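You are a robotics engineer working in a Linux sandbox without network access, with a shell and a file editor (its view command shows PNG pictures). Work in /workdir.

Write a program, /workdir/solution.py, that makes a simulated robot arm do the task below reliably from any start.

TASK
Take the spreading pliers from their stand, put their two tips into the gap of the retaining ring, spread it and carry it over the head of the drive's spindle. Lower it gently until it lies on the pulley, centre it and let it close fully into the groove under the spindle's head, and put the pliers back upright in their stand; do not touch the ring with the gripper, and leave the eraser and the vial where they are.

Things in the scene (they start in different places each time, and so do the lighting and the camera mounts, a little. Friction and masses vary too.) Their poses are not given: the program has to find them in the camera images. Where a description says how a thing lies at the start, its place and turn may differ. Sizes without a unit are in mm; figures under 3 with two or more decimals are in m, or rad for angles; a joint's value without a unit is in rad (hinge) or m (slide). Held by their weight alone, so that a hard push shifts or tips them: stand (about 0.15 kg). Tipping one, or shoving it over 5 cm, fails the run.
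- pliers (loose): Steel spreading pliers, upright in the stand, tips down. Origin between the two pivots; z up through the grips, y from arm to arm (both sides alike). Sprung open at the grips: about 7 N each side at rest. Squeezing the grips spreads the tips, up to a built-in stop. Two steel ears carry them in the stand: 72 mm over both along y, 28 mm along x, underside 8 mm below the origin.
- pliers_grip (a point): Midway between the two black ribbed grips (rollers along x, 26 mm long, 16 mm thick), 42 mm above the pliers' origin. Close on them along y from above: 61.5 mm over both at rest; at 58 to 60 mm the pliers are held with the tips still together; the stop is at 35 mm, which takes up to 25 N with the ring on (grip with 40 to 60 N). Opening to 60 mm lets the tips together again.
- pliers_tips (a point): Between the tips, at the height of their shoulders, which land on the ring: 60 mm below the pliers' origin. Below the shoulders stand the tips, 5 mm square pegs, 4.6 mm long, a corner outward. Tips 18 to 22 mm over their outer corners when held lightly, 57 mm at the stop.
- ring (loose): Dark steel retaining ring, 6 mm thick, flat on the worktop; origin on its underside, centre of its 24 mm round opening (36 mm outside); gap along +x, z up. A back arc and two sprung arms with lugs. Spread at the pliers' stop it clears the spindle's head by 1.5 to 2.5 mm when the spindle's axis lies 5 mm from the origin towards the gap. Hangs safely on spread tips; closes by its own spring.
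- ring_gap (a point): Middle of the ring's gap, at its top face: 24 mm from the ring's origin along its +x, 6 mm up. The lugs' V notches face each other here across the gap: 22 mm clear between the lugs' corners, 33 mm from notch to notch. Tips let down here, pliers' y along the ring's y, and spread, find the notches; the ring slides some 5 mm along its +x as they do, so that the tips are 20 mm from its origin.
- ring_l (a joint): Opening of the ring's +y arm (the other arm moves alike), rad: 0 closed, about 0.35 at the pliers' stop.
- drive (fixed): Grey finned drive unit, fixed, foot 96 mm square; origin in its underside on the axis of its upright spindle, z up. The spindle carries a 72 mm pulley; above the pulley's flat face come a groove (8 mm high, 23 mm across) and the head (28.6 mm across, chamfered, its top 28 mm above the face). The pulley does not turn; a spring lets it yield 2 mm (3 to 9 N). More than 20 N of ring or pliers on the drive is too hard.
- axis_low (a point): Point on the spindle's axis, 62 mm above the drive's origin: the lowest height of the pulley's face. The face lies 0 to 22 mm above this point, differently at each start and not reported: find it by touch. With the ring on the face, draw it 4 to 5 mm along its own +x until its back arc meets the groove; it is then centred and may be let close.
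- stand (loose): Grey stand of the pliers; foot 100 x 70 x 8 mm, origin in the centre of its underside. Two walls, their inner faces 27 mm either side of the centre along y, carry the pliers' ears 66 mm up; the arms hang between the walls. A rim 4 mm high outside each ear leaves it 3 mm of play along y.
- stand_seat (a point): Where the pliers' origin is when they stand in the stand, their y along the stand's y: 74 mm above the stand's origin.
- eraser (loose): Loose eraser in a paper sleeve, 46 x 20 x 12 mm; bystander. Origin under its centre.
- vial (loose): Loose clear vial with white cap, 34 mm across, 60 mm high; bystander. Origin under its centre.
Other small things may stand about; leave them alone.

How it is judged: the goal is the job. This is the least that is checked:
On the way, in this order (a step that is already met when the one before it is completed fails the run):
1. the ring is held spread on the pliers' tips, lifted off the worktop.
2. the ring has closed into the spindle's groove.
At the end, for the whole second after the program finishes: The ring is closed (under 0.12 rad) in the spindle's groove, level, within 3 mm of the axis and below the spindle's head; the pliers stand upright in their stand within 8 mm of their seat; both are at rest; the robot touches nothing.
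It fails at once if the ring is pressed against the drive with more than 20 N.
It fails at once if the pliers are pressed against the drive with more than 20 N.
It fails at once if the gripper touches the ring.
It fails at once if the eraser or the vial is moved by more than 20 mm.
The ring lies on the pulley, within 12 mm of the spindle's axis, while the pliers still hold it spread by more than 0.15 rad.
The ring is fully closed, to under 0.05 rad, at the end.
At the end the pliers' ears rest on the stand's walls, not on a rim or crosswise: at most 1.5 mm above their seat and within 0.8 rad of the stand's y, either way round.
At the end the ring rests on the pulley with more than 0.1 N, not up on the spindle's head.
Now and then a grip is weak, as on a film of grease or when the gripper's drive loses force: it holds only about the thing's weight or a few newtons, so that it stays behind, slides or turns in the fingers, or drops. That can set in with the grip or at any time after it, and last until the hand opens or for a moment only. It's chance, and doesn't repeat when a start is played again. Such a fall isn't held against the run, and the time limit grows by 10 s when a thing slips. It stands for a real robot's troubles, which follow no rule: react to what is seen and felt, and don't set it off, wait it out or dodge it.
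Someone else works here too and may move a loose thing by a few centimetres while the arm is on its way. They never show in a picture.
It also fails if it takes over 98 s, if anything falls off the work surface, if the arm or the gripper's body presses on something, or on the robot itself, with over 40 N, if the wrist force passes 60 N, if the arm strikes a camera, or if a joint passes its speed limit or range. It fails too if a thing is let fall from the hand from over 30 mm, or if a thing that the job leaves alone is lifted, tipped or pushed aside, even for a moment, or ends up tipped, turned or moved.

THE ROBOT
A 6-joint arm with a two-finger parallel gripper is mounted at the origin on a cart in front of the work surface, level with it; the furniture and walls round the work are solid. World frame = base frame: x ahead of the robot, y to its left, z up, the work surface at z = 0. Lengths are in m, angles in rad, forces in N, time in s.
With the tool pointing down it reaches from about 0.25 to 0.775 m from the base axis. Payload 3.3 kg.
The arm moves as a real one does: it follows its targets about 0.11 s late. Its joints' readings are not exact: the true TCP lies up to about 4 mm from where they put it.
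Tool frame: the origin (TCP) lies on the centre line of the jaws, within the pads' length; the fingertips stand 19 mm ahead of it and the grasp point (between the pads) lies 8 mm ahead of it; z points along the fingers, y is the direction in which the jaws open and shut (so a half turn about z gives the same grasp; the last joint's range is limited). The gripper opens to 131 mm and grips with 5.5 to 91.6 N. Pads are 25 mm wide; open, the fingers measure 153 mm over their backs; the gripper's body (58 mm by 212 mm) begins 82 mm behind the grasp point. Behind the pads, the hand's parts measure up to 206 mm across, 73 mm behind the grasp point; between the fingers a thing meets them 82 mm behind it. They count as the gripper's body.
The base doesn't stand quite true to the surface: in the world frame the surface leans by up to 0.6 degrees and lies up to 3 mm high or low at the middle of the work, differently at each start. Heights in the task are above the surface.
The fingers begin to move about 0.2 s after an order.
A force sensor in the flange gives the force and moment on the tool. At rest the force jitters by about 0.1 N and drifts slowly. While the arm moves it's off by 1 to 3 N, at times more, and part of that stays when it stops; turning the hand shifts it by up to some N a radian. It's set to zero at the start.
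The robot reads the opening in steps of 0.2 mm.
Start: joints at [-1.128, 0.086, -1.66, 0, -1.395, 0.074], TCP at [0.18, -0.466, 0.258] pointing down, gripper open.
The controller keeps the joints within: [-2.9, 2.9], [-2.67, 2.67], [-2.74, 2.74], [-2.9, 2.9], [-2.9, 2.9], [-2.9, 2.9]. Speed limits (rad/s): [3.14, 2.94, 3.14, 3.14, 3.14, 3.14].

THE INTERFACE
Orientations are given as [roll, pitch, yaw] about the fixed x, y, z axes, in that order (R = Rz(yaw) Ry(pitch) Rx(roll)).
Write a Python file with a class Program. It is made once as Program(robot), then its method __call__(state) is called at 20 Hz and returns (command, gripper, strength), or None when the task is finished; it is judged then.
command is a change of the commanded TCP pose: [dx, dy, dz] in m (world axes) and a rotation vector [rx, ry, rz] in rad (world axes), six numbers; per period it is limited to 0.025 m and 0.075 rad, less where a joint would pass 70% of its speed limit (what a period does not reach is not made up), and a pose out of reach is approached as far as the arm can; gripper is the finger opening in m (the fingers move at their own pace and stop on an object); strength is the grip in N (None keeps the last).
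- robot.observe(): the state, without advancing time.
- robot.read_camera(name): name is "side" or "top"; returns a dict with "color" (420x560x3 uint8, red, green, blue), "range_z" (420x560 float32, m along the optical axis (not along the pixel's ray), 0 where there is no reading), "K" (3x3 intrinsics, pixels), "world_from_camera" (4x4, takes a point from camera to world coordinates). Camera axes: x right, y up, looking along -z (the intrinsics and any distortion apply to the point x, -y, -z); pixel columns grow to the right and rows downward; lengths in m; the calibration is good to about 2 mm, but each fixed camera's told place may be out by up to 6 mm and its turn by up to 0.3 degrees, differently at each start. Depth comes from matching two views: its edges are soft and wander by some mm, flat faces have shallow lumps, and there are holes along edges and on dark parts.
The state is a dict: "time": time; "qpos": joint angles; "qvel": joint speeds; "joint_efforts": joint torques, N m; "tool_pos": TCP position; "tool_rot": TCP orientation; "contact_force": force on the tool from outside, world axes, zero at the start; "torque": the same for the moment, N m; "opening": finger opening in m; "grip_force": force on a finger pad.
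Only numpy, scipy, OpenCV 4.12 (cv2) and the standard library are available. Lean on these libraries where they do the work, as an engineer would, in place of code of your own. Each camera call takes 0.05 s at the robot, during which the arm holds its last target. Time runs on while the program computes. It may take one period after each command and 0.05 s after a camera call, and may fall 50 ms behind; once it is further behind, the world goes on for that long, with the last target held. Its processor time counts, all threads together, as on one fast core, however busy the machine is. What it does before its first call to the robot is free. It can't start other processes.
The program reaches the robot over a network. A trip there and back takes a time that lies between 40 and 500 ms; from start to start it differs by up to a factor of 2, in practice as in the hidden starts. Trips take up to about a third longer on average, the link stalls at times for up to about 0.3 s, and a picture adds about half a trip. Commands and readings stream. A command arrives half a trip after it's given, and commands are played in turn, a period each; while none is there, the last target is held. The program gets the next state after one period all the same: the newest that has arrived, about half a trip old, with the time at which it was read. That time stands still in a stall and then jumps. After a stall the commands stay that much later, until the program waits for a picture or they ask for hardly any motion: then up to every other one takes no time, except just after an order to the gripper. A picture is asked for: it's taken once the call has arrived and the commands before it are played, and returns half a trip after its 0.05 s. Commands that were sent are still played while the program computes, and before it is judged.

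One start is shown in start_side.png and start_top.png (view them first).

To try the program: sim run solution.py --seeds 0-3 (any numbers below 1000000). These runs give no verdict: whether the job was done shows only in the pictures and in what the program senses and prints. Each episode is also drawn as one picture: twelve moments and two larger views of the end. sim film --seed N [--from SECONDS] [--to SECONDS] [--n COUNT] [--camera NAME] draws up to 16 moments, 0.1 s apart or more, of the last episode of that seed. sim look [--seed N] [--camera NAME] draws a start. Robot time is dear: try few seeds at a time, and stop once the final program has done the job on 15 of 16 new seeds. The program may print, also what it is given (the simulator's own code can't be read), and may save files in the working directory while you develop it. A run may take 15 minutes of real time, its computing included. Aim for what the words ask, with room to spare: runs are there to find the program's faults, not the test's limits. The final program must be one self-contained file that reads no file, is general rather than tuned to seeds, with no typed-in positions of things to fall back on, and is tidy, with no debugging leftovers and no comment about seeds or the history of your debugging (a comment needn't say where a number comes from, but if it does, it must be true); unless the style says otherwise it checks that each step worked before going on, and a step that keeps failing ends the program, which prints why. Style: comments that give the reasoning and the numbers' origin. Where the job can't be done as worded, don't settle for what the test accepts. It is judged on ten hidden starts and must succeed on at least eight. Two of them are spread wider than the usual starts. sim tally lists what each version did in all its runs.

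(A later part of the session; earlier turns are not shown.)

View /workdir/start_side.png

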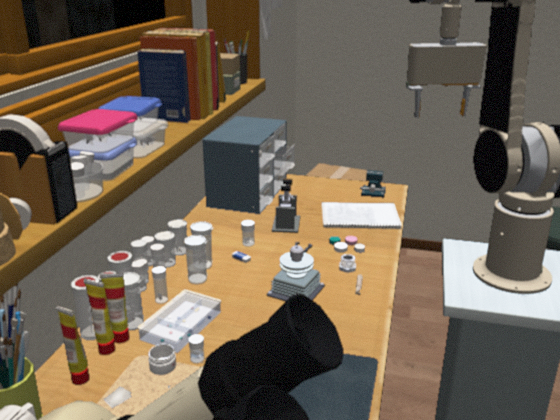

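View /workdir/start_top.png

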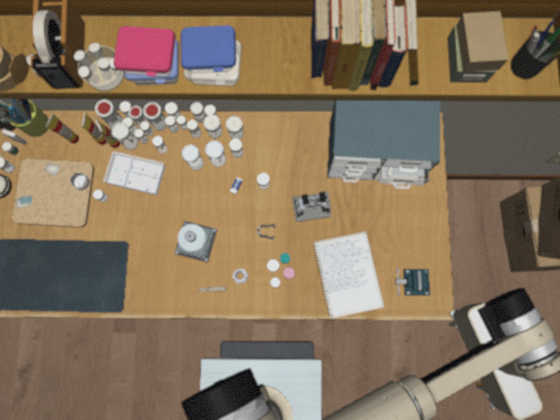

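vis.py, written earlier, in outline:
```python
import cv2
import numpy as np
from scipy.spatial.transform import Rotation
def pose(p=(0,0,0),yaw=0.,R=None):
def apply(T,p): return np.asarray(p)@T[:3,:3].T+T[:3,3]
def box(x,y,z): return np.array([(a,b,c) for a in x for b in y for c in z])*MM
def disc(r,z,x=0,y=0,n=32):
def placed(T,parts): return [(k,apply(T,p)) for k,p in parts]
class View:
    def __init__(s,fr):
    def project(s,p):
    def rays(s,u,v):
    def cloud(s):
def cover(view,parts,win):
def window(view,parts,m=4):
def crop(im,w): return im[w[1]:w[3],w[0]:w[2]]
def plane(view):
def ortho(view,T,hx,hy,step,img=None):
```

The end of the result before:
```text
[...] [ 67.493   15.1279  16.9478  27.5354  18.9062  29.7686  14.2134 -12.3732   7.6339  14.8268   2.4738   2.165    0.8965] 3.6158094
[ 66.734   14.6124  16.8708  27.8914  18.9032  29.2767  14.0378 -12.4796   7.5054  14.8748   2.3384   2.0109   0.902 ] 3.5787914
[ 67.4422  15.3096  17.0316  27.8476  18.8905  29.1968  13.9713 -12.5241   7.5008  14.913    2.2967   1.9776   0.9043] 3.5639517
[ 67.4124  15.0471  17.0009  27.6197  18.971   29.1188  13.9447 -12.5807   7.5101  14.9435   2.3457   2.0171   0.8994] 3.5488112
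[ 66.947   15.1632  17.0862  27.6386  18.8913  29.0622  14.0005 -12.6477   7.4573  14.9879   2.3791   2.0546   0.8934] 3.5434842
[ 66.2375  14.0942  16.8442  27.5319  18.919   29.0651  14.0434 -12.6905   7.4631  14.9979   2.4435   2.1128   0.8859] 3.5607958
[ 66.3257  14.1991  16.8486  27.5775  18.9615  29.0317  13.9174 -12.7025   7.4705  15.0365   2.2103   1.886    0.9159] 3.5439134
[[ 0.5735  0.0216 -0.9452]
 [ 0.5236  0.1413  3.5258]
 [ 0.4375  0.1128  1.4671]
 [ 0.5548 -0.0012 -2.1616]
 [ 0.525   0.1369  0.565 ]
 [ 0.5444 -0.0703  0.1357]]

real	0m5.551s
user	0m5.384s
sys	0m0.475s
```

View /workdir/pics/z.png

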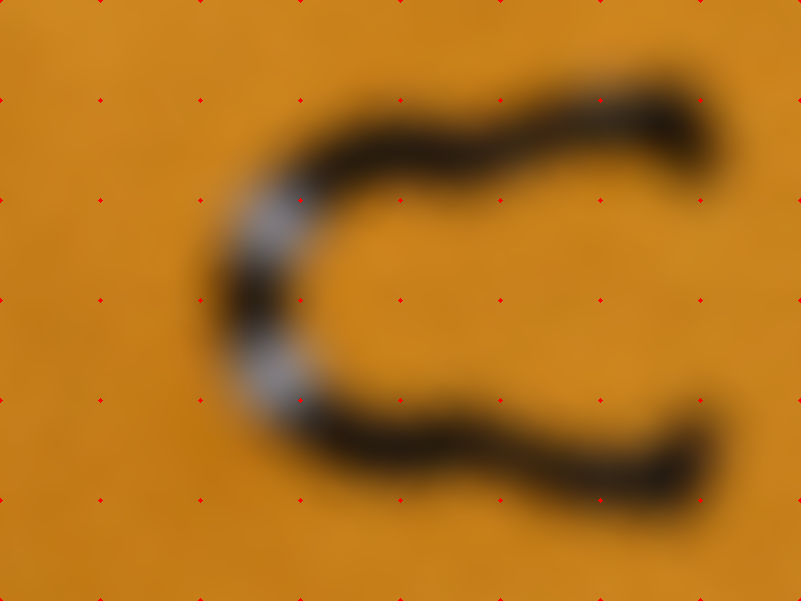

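```bash
cd /workdir; cat > ex1.py <<'E'
import numpy as np, pickle, time
from scipy.spatial.transform import Rotation as Ro
def down(yaw,tilt=(0,0,0)): return Ro.from_rotvec(tilt)*Ro.from_euler('xyz',[np.pi,0,yaw])
class Program:
    def __init__(s, robot):
        s.r=robot;s.st=robot.observe();s.p=s.st['tool_pos'].copy();s.R=Ro.from_euler('xyz',s.st['tool_rot']);s.g=.131;s.job=s.run();s.log=[];s.pics=[]
    def __call__(s, st):
        s.st=st;s.log.append((st,s.p.copy(),s.g))
        c=next(s.job,None)
        if c is None: pickle.dump((s.log,s.pics),open('/workdir/data/ex1.pkl','wb'));return None
        return c,s.g,50
    def move(s,p,R):
        p0,R0=s.p.copy(),s.R;w=(R*R0.inv()).as_rotvec();d=np.array(p)-p0
        n=int(20*max(np.linalg.norm(d)/.25,np.linalg.norm(w)/.9,.6))
        f=np.diff((1-np.cos(np.linspace(0,np.pi,n+1)))/2)
        for a in f:
            s.p=s.p+a*d;yield np.r_[a*d,a*w]
        s.R=R
        for _ in range(8):yield np.zeros(6)
    def snap(s):
        s.pics.append({c:[s.r.read_camera(c) for _ in range(2)] for c in('top','side')}|{'st':s.r.observe()})
        st=s.r.observe();print(st['time'],(st['tool_pos']-s.p)*1e3,(Ro.from_euler('xyz',st['tool_rot'])*s.R.inv()).as_rotvec(),st['contact_force'],st['torque'])
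    def run(s):
        s.snap();s.g=.09
        for p,R in[((.55,-.095,.26),down(0)),((.55,-.095,.17),down(0)),((.55,-.095,.17),down(0,(0,-.6,0))),((.55,-.095,.17),down(0,(.35,0,0))),((.55,-.095,.17),down(0,(0,.3,0))),((.45,.24,.2),down(0)),((.45,.24,.2),down(1.2))]:
            yield from s.move(p,R);s.snap()
E
sim run ex1.py --seeds 0
cat > t2.py <<'E'
from vis import *
import pickle
log,pics=pickle.load(open('data/ex1.pkl','rb'))
rows=[]
for c in('top','side'):
    r=[]
    for d in pics[2:]:
        v=View(d[c]);u,w=v.project(d['st']['tool_pos']).astype(int);h=70
        r.append(cv2.resize(v.color[w-h:w+h,u-h:u+h,::-1],(560,560),interpolation=cv2.INTER_CUBIC))
    cv2.imwrite(f'pics/z_{c}.png',np.vstack([np.hstack(r[:3]),np.hstack(r[3:])]))
for st,p,g in log[:70:2]:print(st['time'],((st['tool_pos']-p)*1e3).round(1),st['contact_force'].round(2),st['opening'])
E
python3 t2.py
```

View /workdir/pics/z_top.png

View /workdir/pics/z_side.png

```text
seed 0: ran (16.27 s, 0.09 s of it while the program computed)
  peaks (forces smoothed over 0.04 s; joint_speed as a share of its limit): {'wrist_N': 1.99, 'joint_speed': 0.56}
  printed:
    0.5833 [-0.00754659  0.00783692 -0.01337768] [ 2.85116581e-05  2.08127766e-05 -2.90637299e-05] [-0.05136746  0.11098182 -0.1738449 ] [-0.00188646 -0.01007676  0.0027781 ]
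    3.6333 [ 0.02821709 -0.34576396  0.41207715] [ 1.56610043e-05 -8.92898124e-04 -3.09870944e-04] [-7.28798486 -3.1662823  -0.25635446] [-0.10655307  0.25167486  0.06286916]
    5.2 [-0.03118623 -0.04687366 -0.2536639 ] [0.00015278 0.00037018 0.00017445] [-7.30959232 -3.01470763 -0.14232852] [-0.10590752  0.24993069  0.06273669]
    6.825 [-0.01404295 -0.21352159  0.36700135] [-1.35625093e-04 -7.55584667e-04  3.08743487e-05] [-5.57384312 -2.62077147 -3.14965279] [-0.10201214  0.95429994 -0.01499569]
    8.5667 [ 0.42247571 -0.67604416  0.80677311] [-0.00038535 -0.00187812 -0.00092689] [-6.72869449 -2.89215966  1.22083495] [-0.50556107  0.19905707  0.13869296]
    10.1833 [ 0.0240025  -0.23016551  0.44651781] [ 3.61158174e-05 -9.19334211e-04 -1.68839026e-04] [-6.93319635 -3.13684944  1.64991496] [-0.07905944 -0.13599263  0.07748302]
    12.5583 [-0.12544649  0.10511261  0.4301631 ] [-4.96165555e-05 -8.11874076e-04  6.26050662e-04] [-6.86129105 -3.18436283 -0.19636654] [-0.10817475  0.23565712  0.05281967]
    14.8417 [ 0.22686251 -0.48660248  0.40231646] [-8.80703502e-06 -9.46369726e-04  2.67410921e-04] [ -6.89128054 -10.69647069  -0.05645887] [-0.3747928   0.23410445  0.1125958 ]
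seed 0 drawn, picture: /workdir/pics/film_7_0.png
1 run
0.0 [0. 0. 0.] [0. 0. 0.] 0.131202
0.6833 [-2.2 -2.2 -0. ] [-0.01 -0.13  0.12] 0.131202
0.7833 [-8.6 -8.6 -0. ] [-0.92 -0.05 -0.29] 0.131202
0.8917 [-15.4 -17.3   1.5] [-1.02 -1.32 -0.12] 0.128538
0.9833 [-22.7 -24.7   1.8] [-1.32 -1.08 -0.37] 0.111444
1.0833 [-29.3 -30.    1. ] [-1.44  0.07 -0.04] 0.093462
1.1833 [-35.1 -35.6   1. ] [-1.28 -0.76 -0.08] 0.090354
1.2917 [-38.5 -39.    1.2] [-2.75 -0.94 -0.11] 0.090132
1.3917 [-42.3 -43.    1.3] [-2.48  0.32 -0.47] 0.08991
1.4917 [-45.2 -46.    1.3] [-2.44  0.09 -0.03] 0.08991
1.575 [-51.4 -52.5   1.4] [-3.59 -0.07 -0.11] 0.08991
1.6917 [-47.9 -48.5   1.4] [-3.3  -1.26 -0.3 ] 0.08991
1.7833 [-51.4 -49.5   1.3] [-5.98  0.1  -0.56] 0.08991
1.8833 [-50.  -48.    1.7] [-4.23 -0.95 -0.31] 0.08991
1.9917 [-46.4 -44.8   1.9] [-5.18 -0.87 -0.03] 0.08991
2.0917 [-43.  -41.9   1.9] [-5.49 -1.19 -0.29] 0.08991
2.1833 [-39.6 -39.3   2. ] [-6.39 -1.27 -0.35] 0.08991
2.275 [-35.5 -35.1   2. ] [-5.52 -1.12  0.29] 0.08991
2.3833 [-27.2 -26.6   1.9] [-6.61 -2.31 -0.69] 0.08991
2.4833 [-19.8 -19.2   1.9] [-6.63 -2.47 -0.39] 0.08991
2.5917 [-11.4 -10.7   1.8] [-6.93 -2.35 -0.08] 0.08991
2.6833 [-4.5 -4.3  1.3] [-6.6  -2.5  -0.39] 0.08991
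2.7833 [-0.7 -0.8  0.7] [-6.2  -2.58 -0.76] 0.08991
2.8917 [-0.3 -0.3  0.5] [-7.3  -3.41 -0.  ] 0.08991
2.9833 [-0.4 -0.3  0.4] [-7.11 -3.12 -0.  ] 0.08991
3.6833 [ 0.  -0.3  1.9] [-7.07 -3.02 -0.06] 0.08991
3.775 [ 0.  -0.4 13.6] [-7.18 -3.16  0.03] 0.08991
3.875 [ 0.6 -0.4 31.9] [-7.1 -3.   2. ] 0.08991
3.9833 [ 2.  -0.6 40.9] [-7.14 -2.86  1.9 ] 0.08991
4.0833 [ 1.  -0.4 38.8] [-6.79 -3.71  0.41] 0.08991
4.175 [ 0.3 -0.4 29. ] [-7.01 -3.59 -0.3 ] 0.08991
4.2833 [-0.6 -0.3 10.2] [-7.04 -2.98 -1.39] 0.08991
4.375 [-0.9 -0.2  1.5] [-7.42 -2.75 -1.42] 0.08991
4.4833 [-0.1 -0.2  0.3] [-7.08 -2.82 -0.26] 0.08991
4.575 [ 0.2 -0.1  0.3] [-7.14 -2.99 -0.07] 0.08991
[ WARN:0@0.387] global loadsave.cpp:1063 imwrite_ Unsupported depth image for selected encoder is fallbacked to CV_8U.
```

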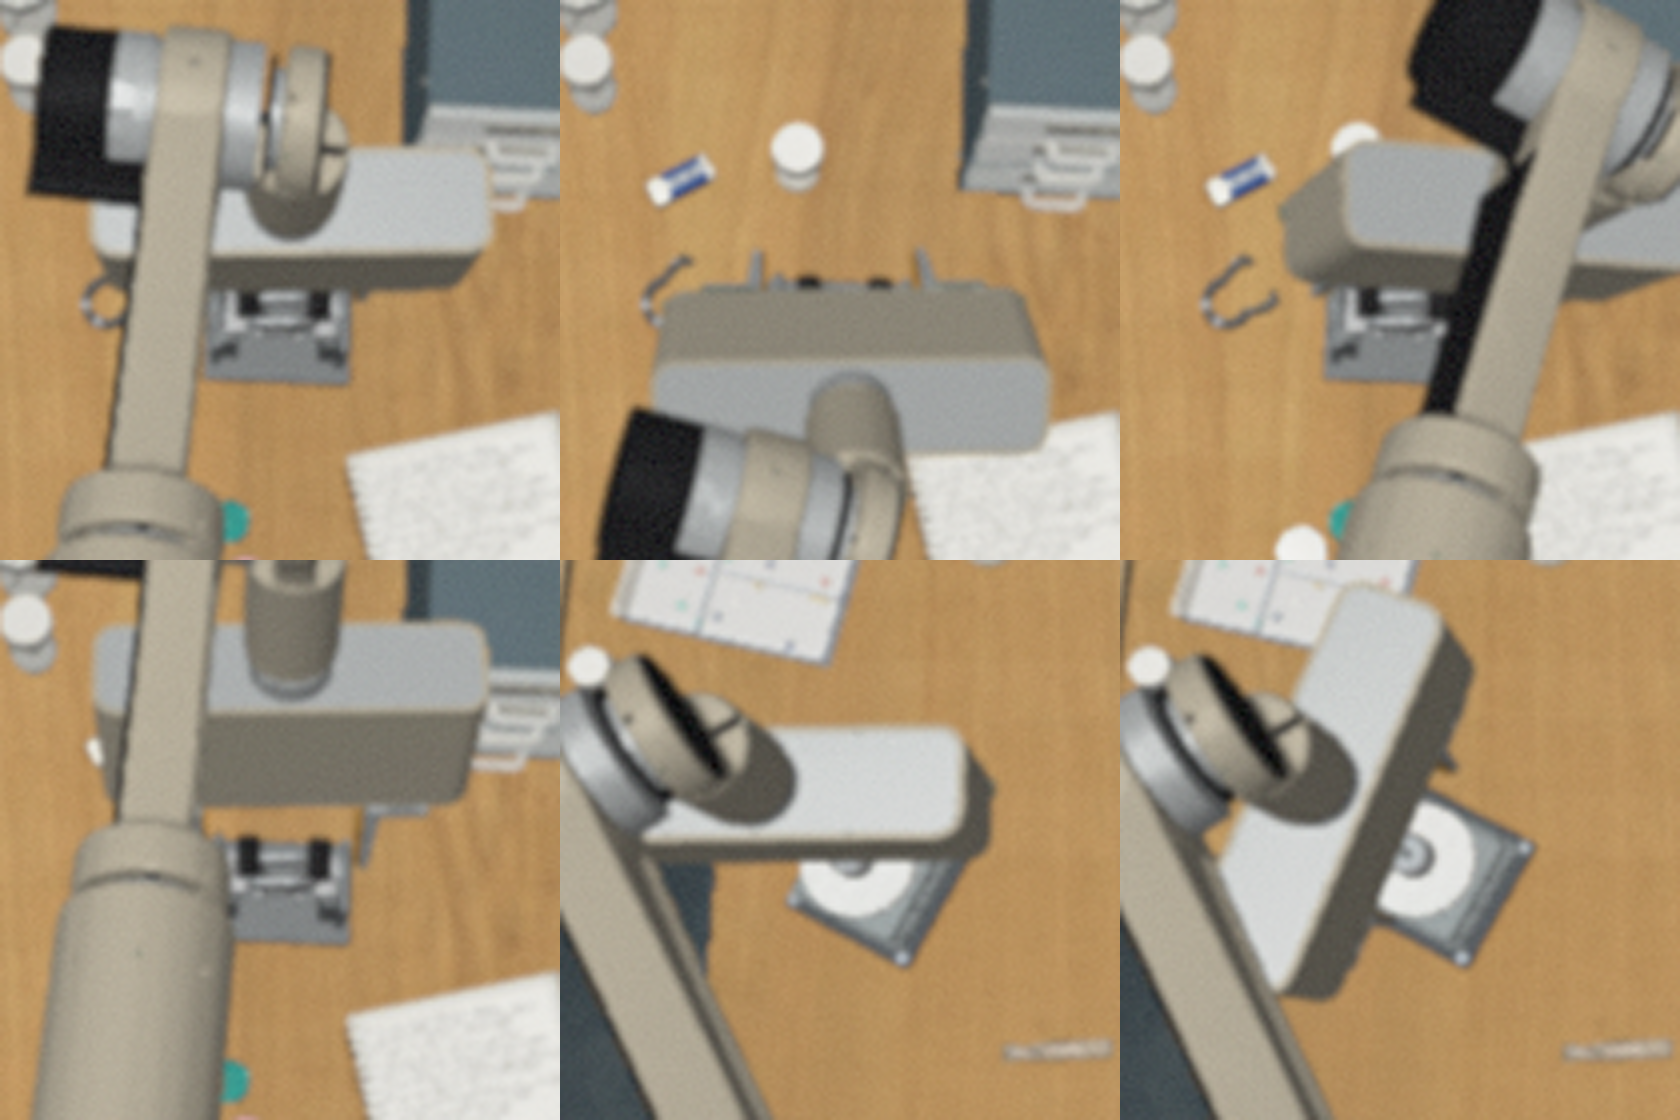

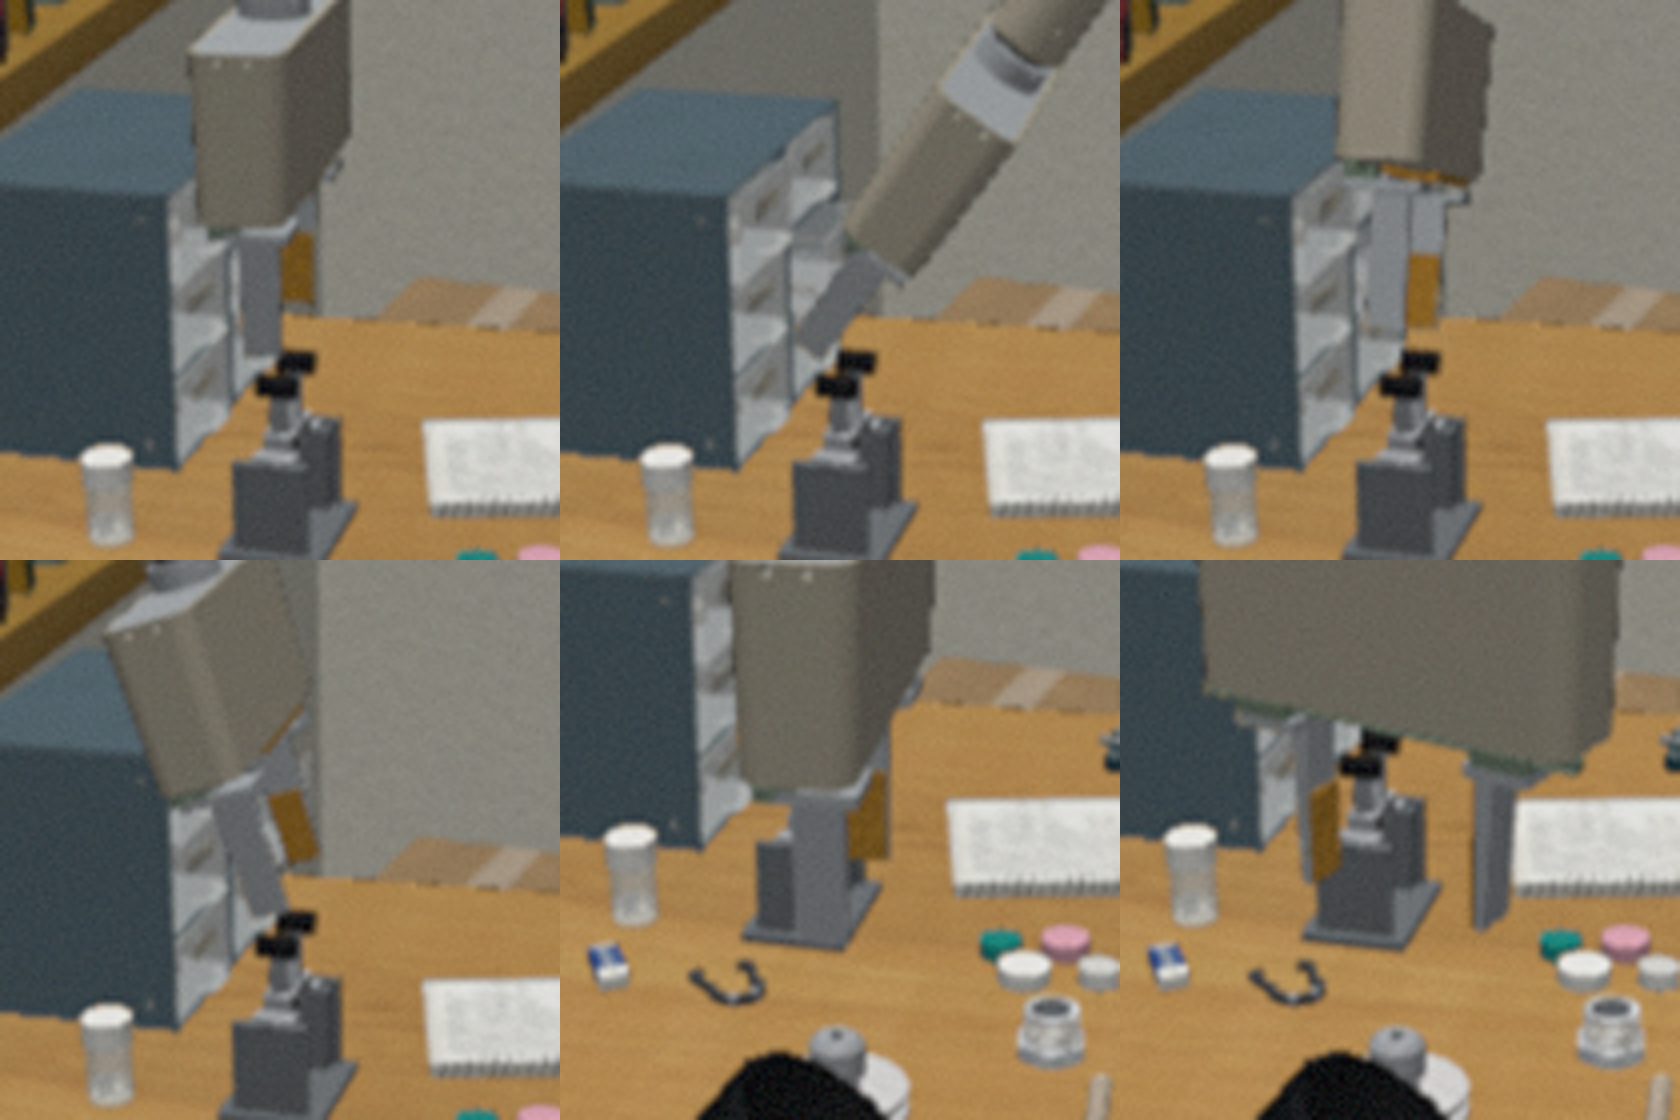

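```bash
cd /workdir; cat > vis2.py <<'E'
from vis import *
def rect(x0,x1,y0,y1):
    (x0,x1),(y0,y1)=sorted((x0,x1)),sorted((y0,y1))
    return np.array([(x0,y0),(x1,y0),(x1,y1),(x0,y1)],float)
def circle(r,x=0,y=0,n=24):
    a=(np.arange(n)+.5)*2*np.pi/n
    return np.c_[x+r*np.cos(a),y+r*np.sin(a)]
def rounded(hx,hy,r):
    c=circle(r,n=16);return c+np.sign(c)*(hx-r,hy-r)
def prism(level,mat,o,z0,z1,T=np.eye(4)):
    n=len(o);V=np.r_[np.c_[o,np.full(n,z0)],np.c_[o,np.full(n,z1)]]*MM
    e=np.roll(o,-1,0)-o;N=np.r_[np.c_[e[:,1],-e[:,0],np.zeros(n)],[(0,0,-1),(0,0,1)]]
    F=[[i,(i+1)%n,(i+1)%n+n,i+n] for i in range(n)]+[list(range(n)),list(range(n,2*n))]
    N=N@T[:3,:3].T
    return level,apply(T,V),[np.array(f) for f in F],N,3*mat+1+abs(N).argmax(1),np.array([f[0] for f in F])
BL={'top':.9,'side':.9}
def render(view,parts,T,win,SS=6,blur=.9):
    u0,v0,u1,v1=win;lab=np.zeros(((v1-v0)*SS,(u1-u0)*SS),np.uint8)
    eye=apply(np.linalg.inv(T),view.eye);used=set()
    for _,V,F,N,L,first in sorted(parts,key=lambda p:(p[0],-np.linalg.norm(p[1].mean(0)-eye))):
        q=np.rint(((view.project(apply(T,V))-(u0,v0)+.5)*SS-.5)*16).astype(np.int32)
        for i in np.flatnonzero(((eye-V[first])*N).sum(1)>0):
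            cv2.fillConvexPoly(lab,q[F[i]],int(L[i]),cv2.LINE_8,4);used.add(int(L[i]))
    out=[cv2.resize(cv2.compare(lab,k,cv2.CMP_EQ),(u1-u0,v1-v0),interpolation=cv2.INTER_AREA) for k in sorted(used)]
    return np.stack([cv2.GaussianBlur(o.astype(np.float32)/255,(7,7),blur).ravel() for o in out],1)
class Patch:
    def __init__(s,view,parts,T,bg=None,m=5):
        s.v=view;P=apply(T,np.vstack([p[1] for p in parts]));s.w=window(view,[(0,P)],m)
        s.b=crop(view.color,s.w).reshape(-1,3);d=crop(view.depth,s.w);s.shape=d.shape
        near=(-(P-view.eye)@view.T[:3,2]).min()
        s.ok=(cv2.dilate(((d>0)&(d<near-.03)).astype(np.uint8),np.ones((7,7)))==0).ravel()
        if bg is None:
            a=(render(view,parts,T,s.w).sum(1).reshape(d.shape)>.1).astype(np.uint8);s.ok&=cv2.dilate(a,np.ones((7,7))).ravel()>0
        s.bg=np.ones_like(s.b) if bg is None else crop(bg,s.w).reshape(-1,3)/128
    def res(s,parts,T,blur=.9):
        A=render(s.v,parts,T,s.w,blur=blur);rest=1-A.sum(1);o=[]
        for c in range(3):
            B=(np.c_[A,rest*s.bg[:,c]]*s.ok[:,None]).astype(float)
            o.append(B@np.linalg.solve(B.T@B+.01*np.eye(B.shape[1]),B.T@s.b[:,c]+1)-s.b[:,c]*s.ok)
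        s.r=np.stack(o,1);r=s.r/(1+(s.r**2).mean(1,keepdims=True)/15**2)**.25
        return r.ravel()
    def show(s,h=300):
        im=np.vstack([cv2.resize(x.reshape(*s.shape,3).astype(np.float32),(h,h),interpolation=cv2.INTER_CUBIC) for x in(s.b,(s.b+s.r)*s.ok[:,None],128+3*s.r)])
        return np.clip(im[...,::-1],0,255).astype(np.uint8)
def learn(model,s,steps,items,its=4,name='z'):
    # items: [view, Tfun, x, xsteps, bg]
    s=np.array(s,float)
    for it in range(its):
        m=model(s)
        for rep in range(2 if it==0 else 1):
            P=[Patch(i[0],m,i[1](i[2]),i[4]) for i in items]
            for p,i in zip(P,items):i[2]=gn(lambda x:p.res(m,i[1](x)),i[2],i[3],10 if it==0 else 3)
        def f(s):
            m=model(s);return np.concatenate([p.res(m,i[1](i[2])) for p,i in zip(P,items)])
        Q=[np.linalg.qr(np.stack([p.res(m,i[1](i[2]+d))-p.res(m,i[1](i[2]-d)) for d in np.diag(i[3])],1))[0] for p,i in zip(P,items)]
        def g(s):
            m=model(s);R=[p.res(m,i[1](i[2])) for p,i in zip(P,items)];return np.concatenate([r-q@(q.T@r) for r,q in zip(R,Q)])
        if it<its-1:s=gn(g,s,steps,3)
        print(s.round(1),f(s).std())
    for i in items:print(i[2])
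    ims=[p.show() for p in P];ims+=[0*ims[0]]*(-len(ims)%6)
    cv2.imwrite(f'pics/{name}.png',np.vstack([np.hstack(ims[k:k+6]) for k in range(0,len(ims),6)]))
    return s
np.set_printoptions(precision=4,suppress=True,linewidth=160)
E
cat > t3.py <<'E'
from vis2 import *
import pickle
log,pics=pickle.load(open('data/ex1.pkl','rb'))
def hand(s):
    o=[prism(2,0,rounded(s[0],s[1],s[2])+(s[3],0),s[4],s[5]),prism(3,1,rounded(s[0]-s[6],s[1]-s[6],s[2]-s[6])+(s[3],0),s[5],s[5]+.1),prism(4,2,circle(s[7],s[8],s[9]),s[5],s[5]+70)]
    for g in(1,-1):o.append(prism(1,3+(g>0),rect(-s[10],s[10],g*45,g*(45+s[11])),-19,s[4]))
    return o
items=[]
for c in('top','side'):
    bg=View(pics[0][c]).color
    for k in(1,2,3,5,6,7):
        d=pics[k];v=View(d[c]);T=pose(d['st']['tool_pos'],R=Rotation.from_euler('xyz',d['st']['tool_rot']).as_matrix()@np.diag([1,-1,-1]))
        items.append([v,lambda x,T=T,v=v:pose(v.T[:3,:2]@x)@T,np.zeros(2),[.0007]*2,bg])
learn(hand,[29,106,12,0,74,175,2,22,0,0,12.5,9],[.6]*12,items,5,'z1')
E
cat > t4.py <<'E'
from vis2 import *
import pickle,sys
D=[pickle.load(open(f'data/s{i}.pkl','rb')) for i in range(6)]
X=[(.552,-.095,-.03),(.574,-.075,.3),(.569,-.206,.2),(.554,-.231,.25),(.578,-.101,.15),(.571,-.238,-.1)]
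AX=pose(R=[[0,0,1],[1,0,0],[0,1,0]])
def stand(s):
    o=[prism(0,0,rect(-35,35,-50,50),0,8)]
    for g in(1,-1):
        o+=[prism(1,1,rect(-s[0],s[0],g*27,g*s[1]),8,66),prism(2,1,rect(-s[0],s[0],g*39,g*s[1]),66,70),prism(2,2,rect(-14,14,g*s[2],g*36),66,s[3]),prism(4,3,circle(8,g*s[4],s[5],12),-13,13,AX),prism(3,2,rect(-s[6],s[6],g*s[7],g*s[8]),70,110)]
    o+=[prism(2,4,rect(-s[9],s[9],-s[2],s[2]),66,s[10])]
    return o
items=[]
for c in('top','side'):
    for d,x in zip(D,X):
        v=View(d[c]);k=plane(v)
        items.append([v,lambda x,k=k:pose((x[0],x[1],k@[x[0],x[1],1]),x[2]),np.array(x),[.0007,.0007,.015],None])
learn(stand,[22,43,24,70,22.75,116,5,14,22,10,80],[.6]*11,items,5,'z2')
E
export OMP_NUM_THREADS=1 OPENBLAS_NUM_THREADS=1; python3 t3.py >o3 2>&1 & python3 t4.py; wait; cat o3
```

View /workdir/pics/z1.png

View /workdir/pics/z2.png

```text
[ 22.8  45.2  21.5  69.6  22.5 114.8   4.1  13.   21.6  10.8  79.2] 7.943826213281195
[ 23.   45.3  21.5  69.6  22.4 114.6   3.6  12.4  22.4  10.9  78.5] 7.828475266136337
[ 23.1  45.3  21.5  69.6  22.5 114.6   3.4  12.1  22.4  10.8  78.3] 7.860460474494797
[ 23.1  45.3  21.4  69.6  22.5 114.6   3.2  11.9  22.6  10.9  78.4] 7.869589674218352
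[ 23.1  45.3  21.4  69.6  22.5 114.6   3.2  11.9  22.6  10.9  78.4] 7.878754101435779
[ 0.5526 -0.0966 -0.0487]
[ 0.5755 -0.0755  0.266 ]
[ 0.5724 -0.2081  0.1662]
[ 0.5597 -0.2307  0.2302]
[ 0.5858 -0.1016  0.1386]
[ 0.5759 -0.2404 -0.1109]
[ 0.546  -0.0867 -0.0574]
[ 0.5786 -0.0842  0.2863]
[ 0.576  -0.2063  0.1721]
[ 0.5591 -0.2252  0.2472]
[ 0.5929 -0.1076  0.126 ]
[ 0.5754 -0.2334 -0.1154]
[ 28.2 105.   12.1  -0.3  74.7 176.6   0.7  22.6   0.2  -0.3  11.7  10.7] 5.508799520819635
[ 28.1 105.   12.9  -0.2  76.1 178.    0.1  22.4   0.1  -0.4  11.3  10.8] 5.577029030950081
[ 28.3 105.3  13.3  -0.1  76.7 178.7  -0.   22.6   0.2  -0.4  11.6  10.7] 5.452489605928604
[ 27.7 105.3  15.   -0.5  77.3 180.   -1.1  22.8   0.3  -0.1  11.2  10.8] 5.348938231895933
[ 27.7 105.3  15.   -0.5  77.3 180.   -1.1  22.8   0.3  -0.1  11.2  10.8] 5.2882263687689255
[-0.002   0.0062]
[-0.002   0.0064]
[-0.0025  0.0023]
[-0.0016  0.0073]
[-0.0043  0.0055]
[-0.0043  0.0051]
[-0.0017 -0.0056]
[-0.0016 -0.006 ]
[ 0.0045 -0.0068]
[-0.0025 -0.0061]
[ 0.0002 -0.0043]
[ 0.0002 -0.0056]
```

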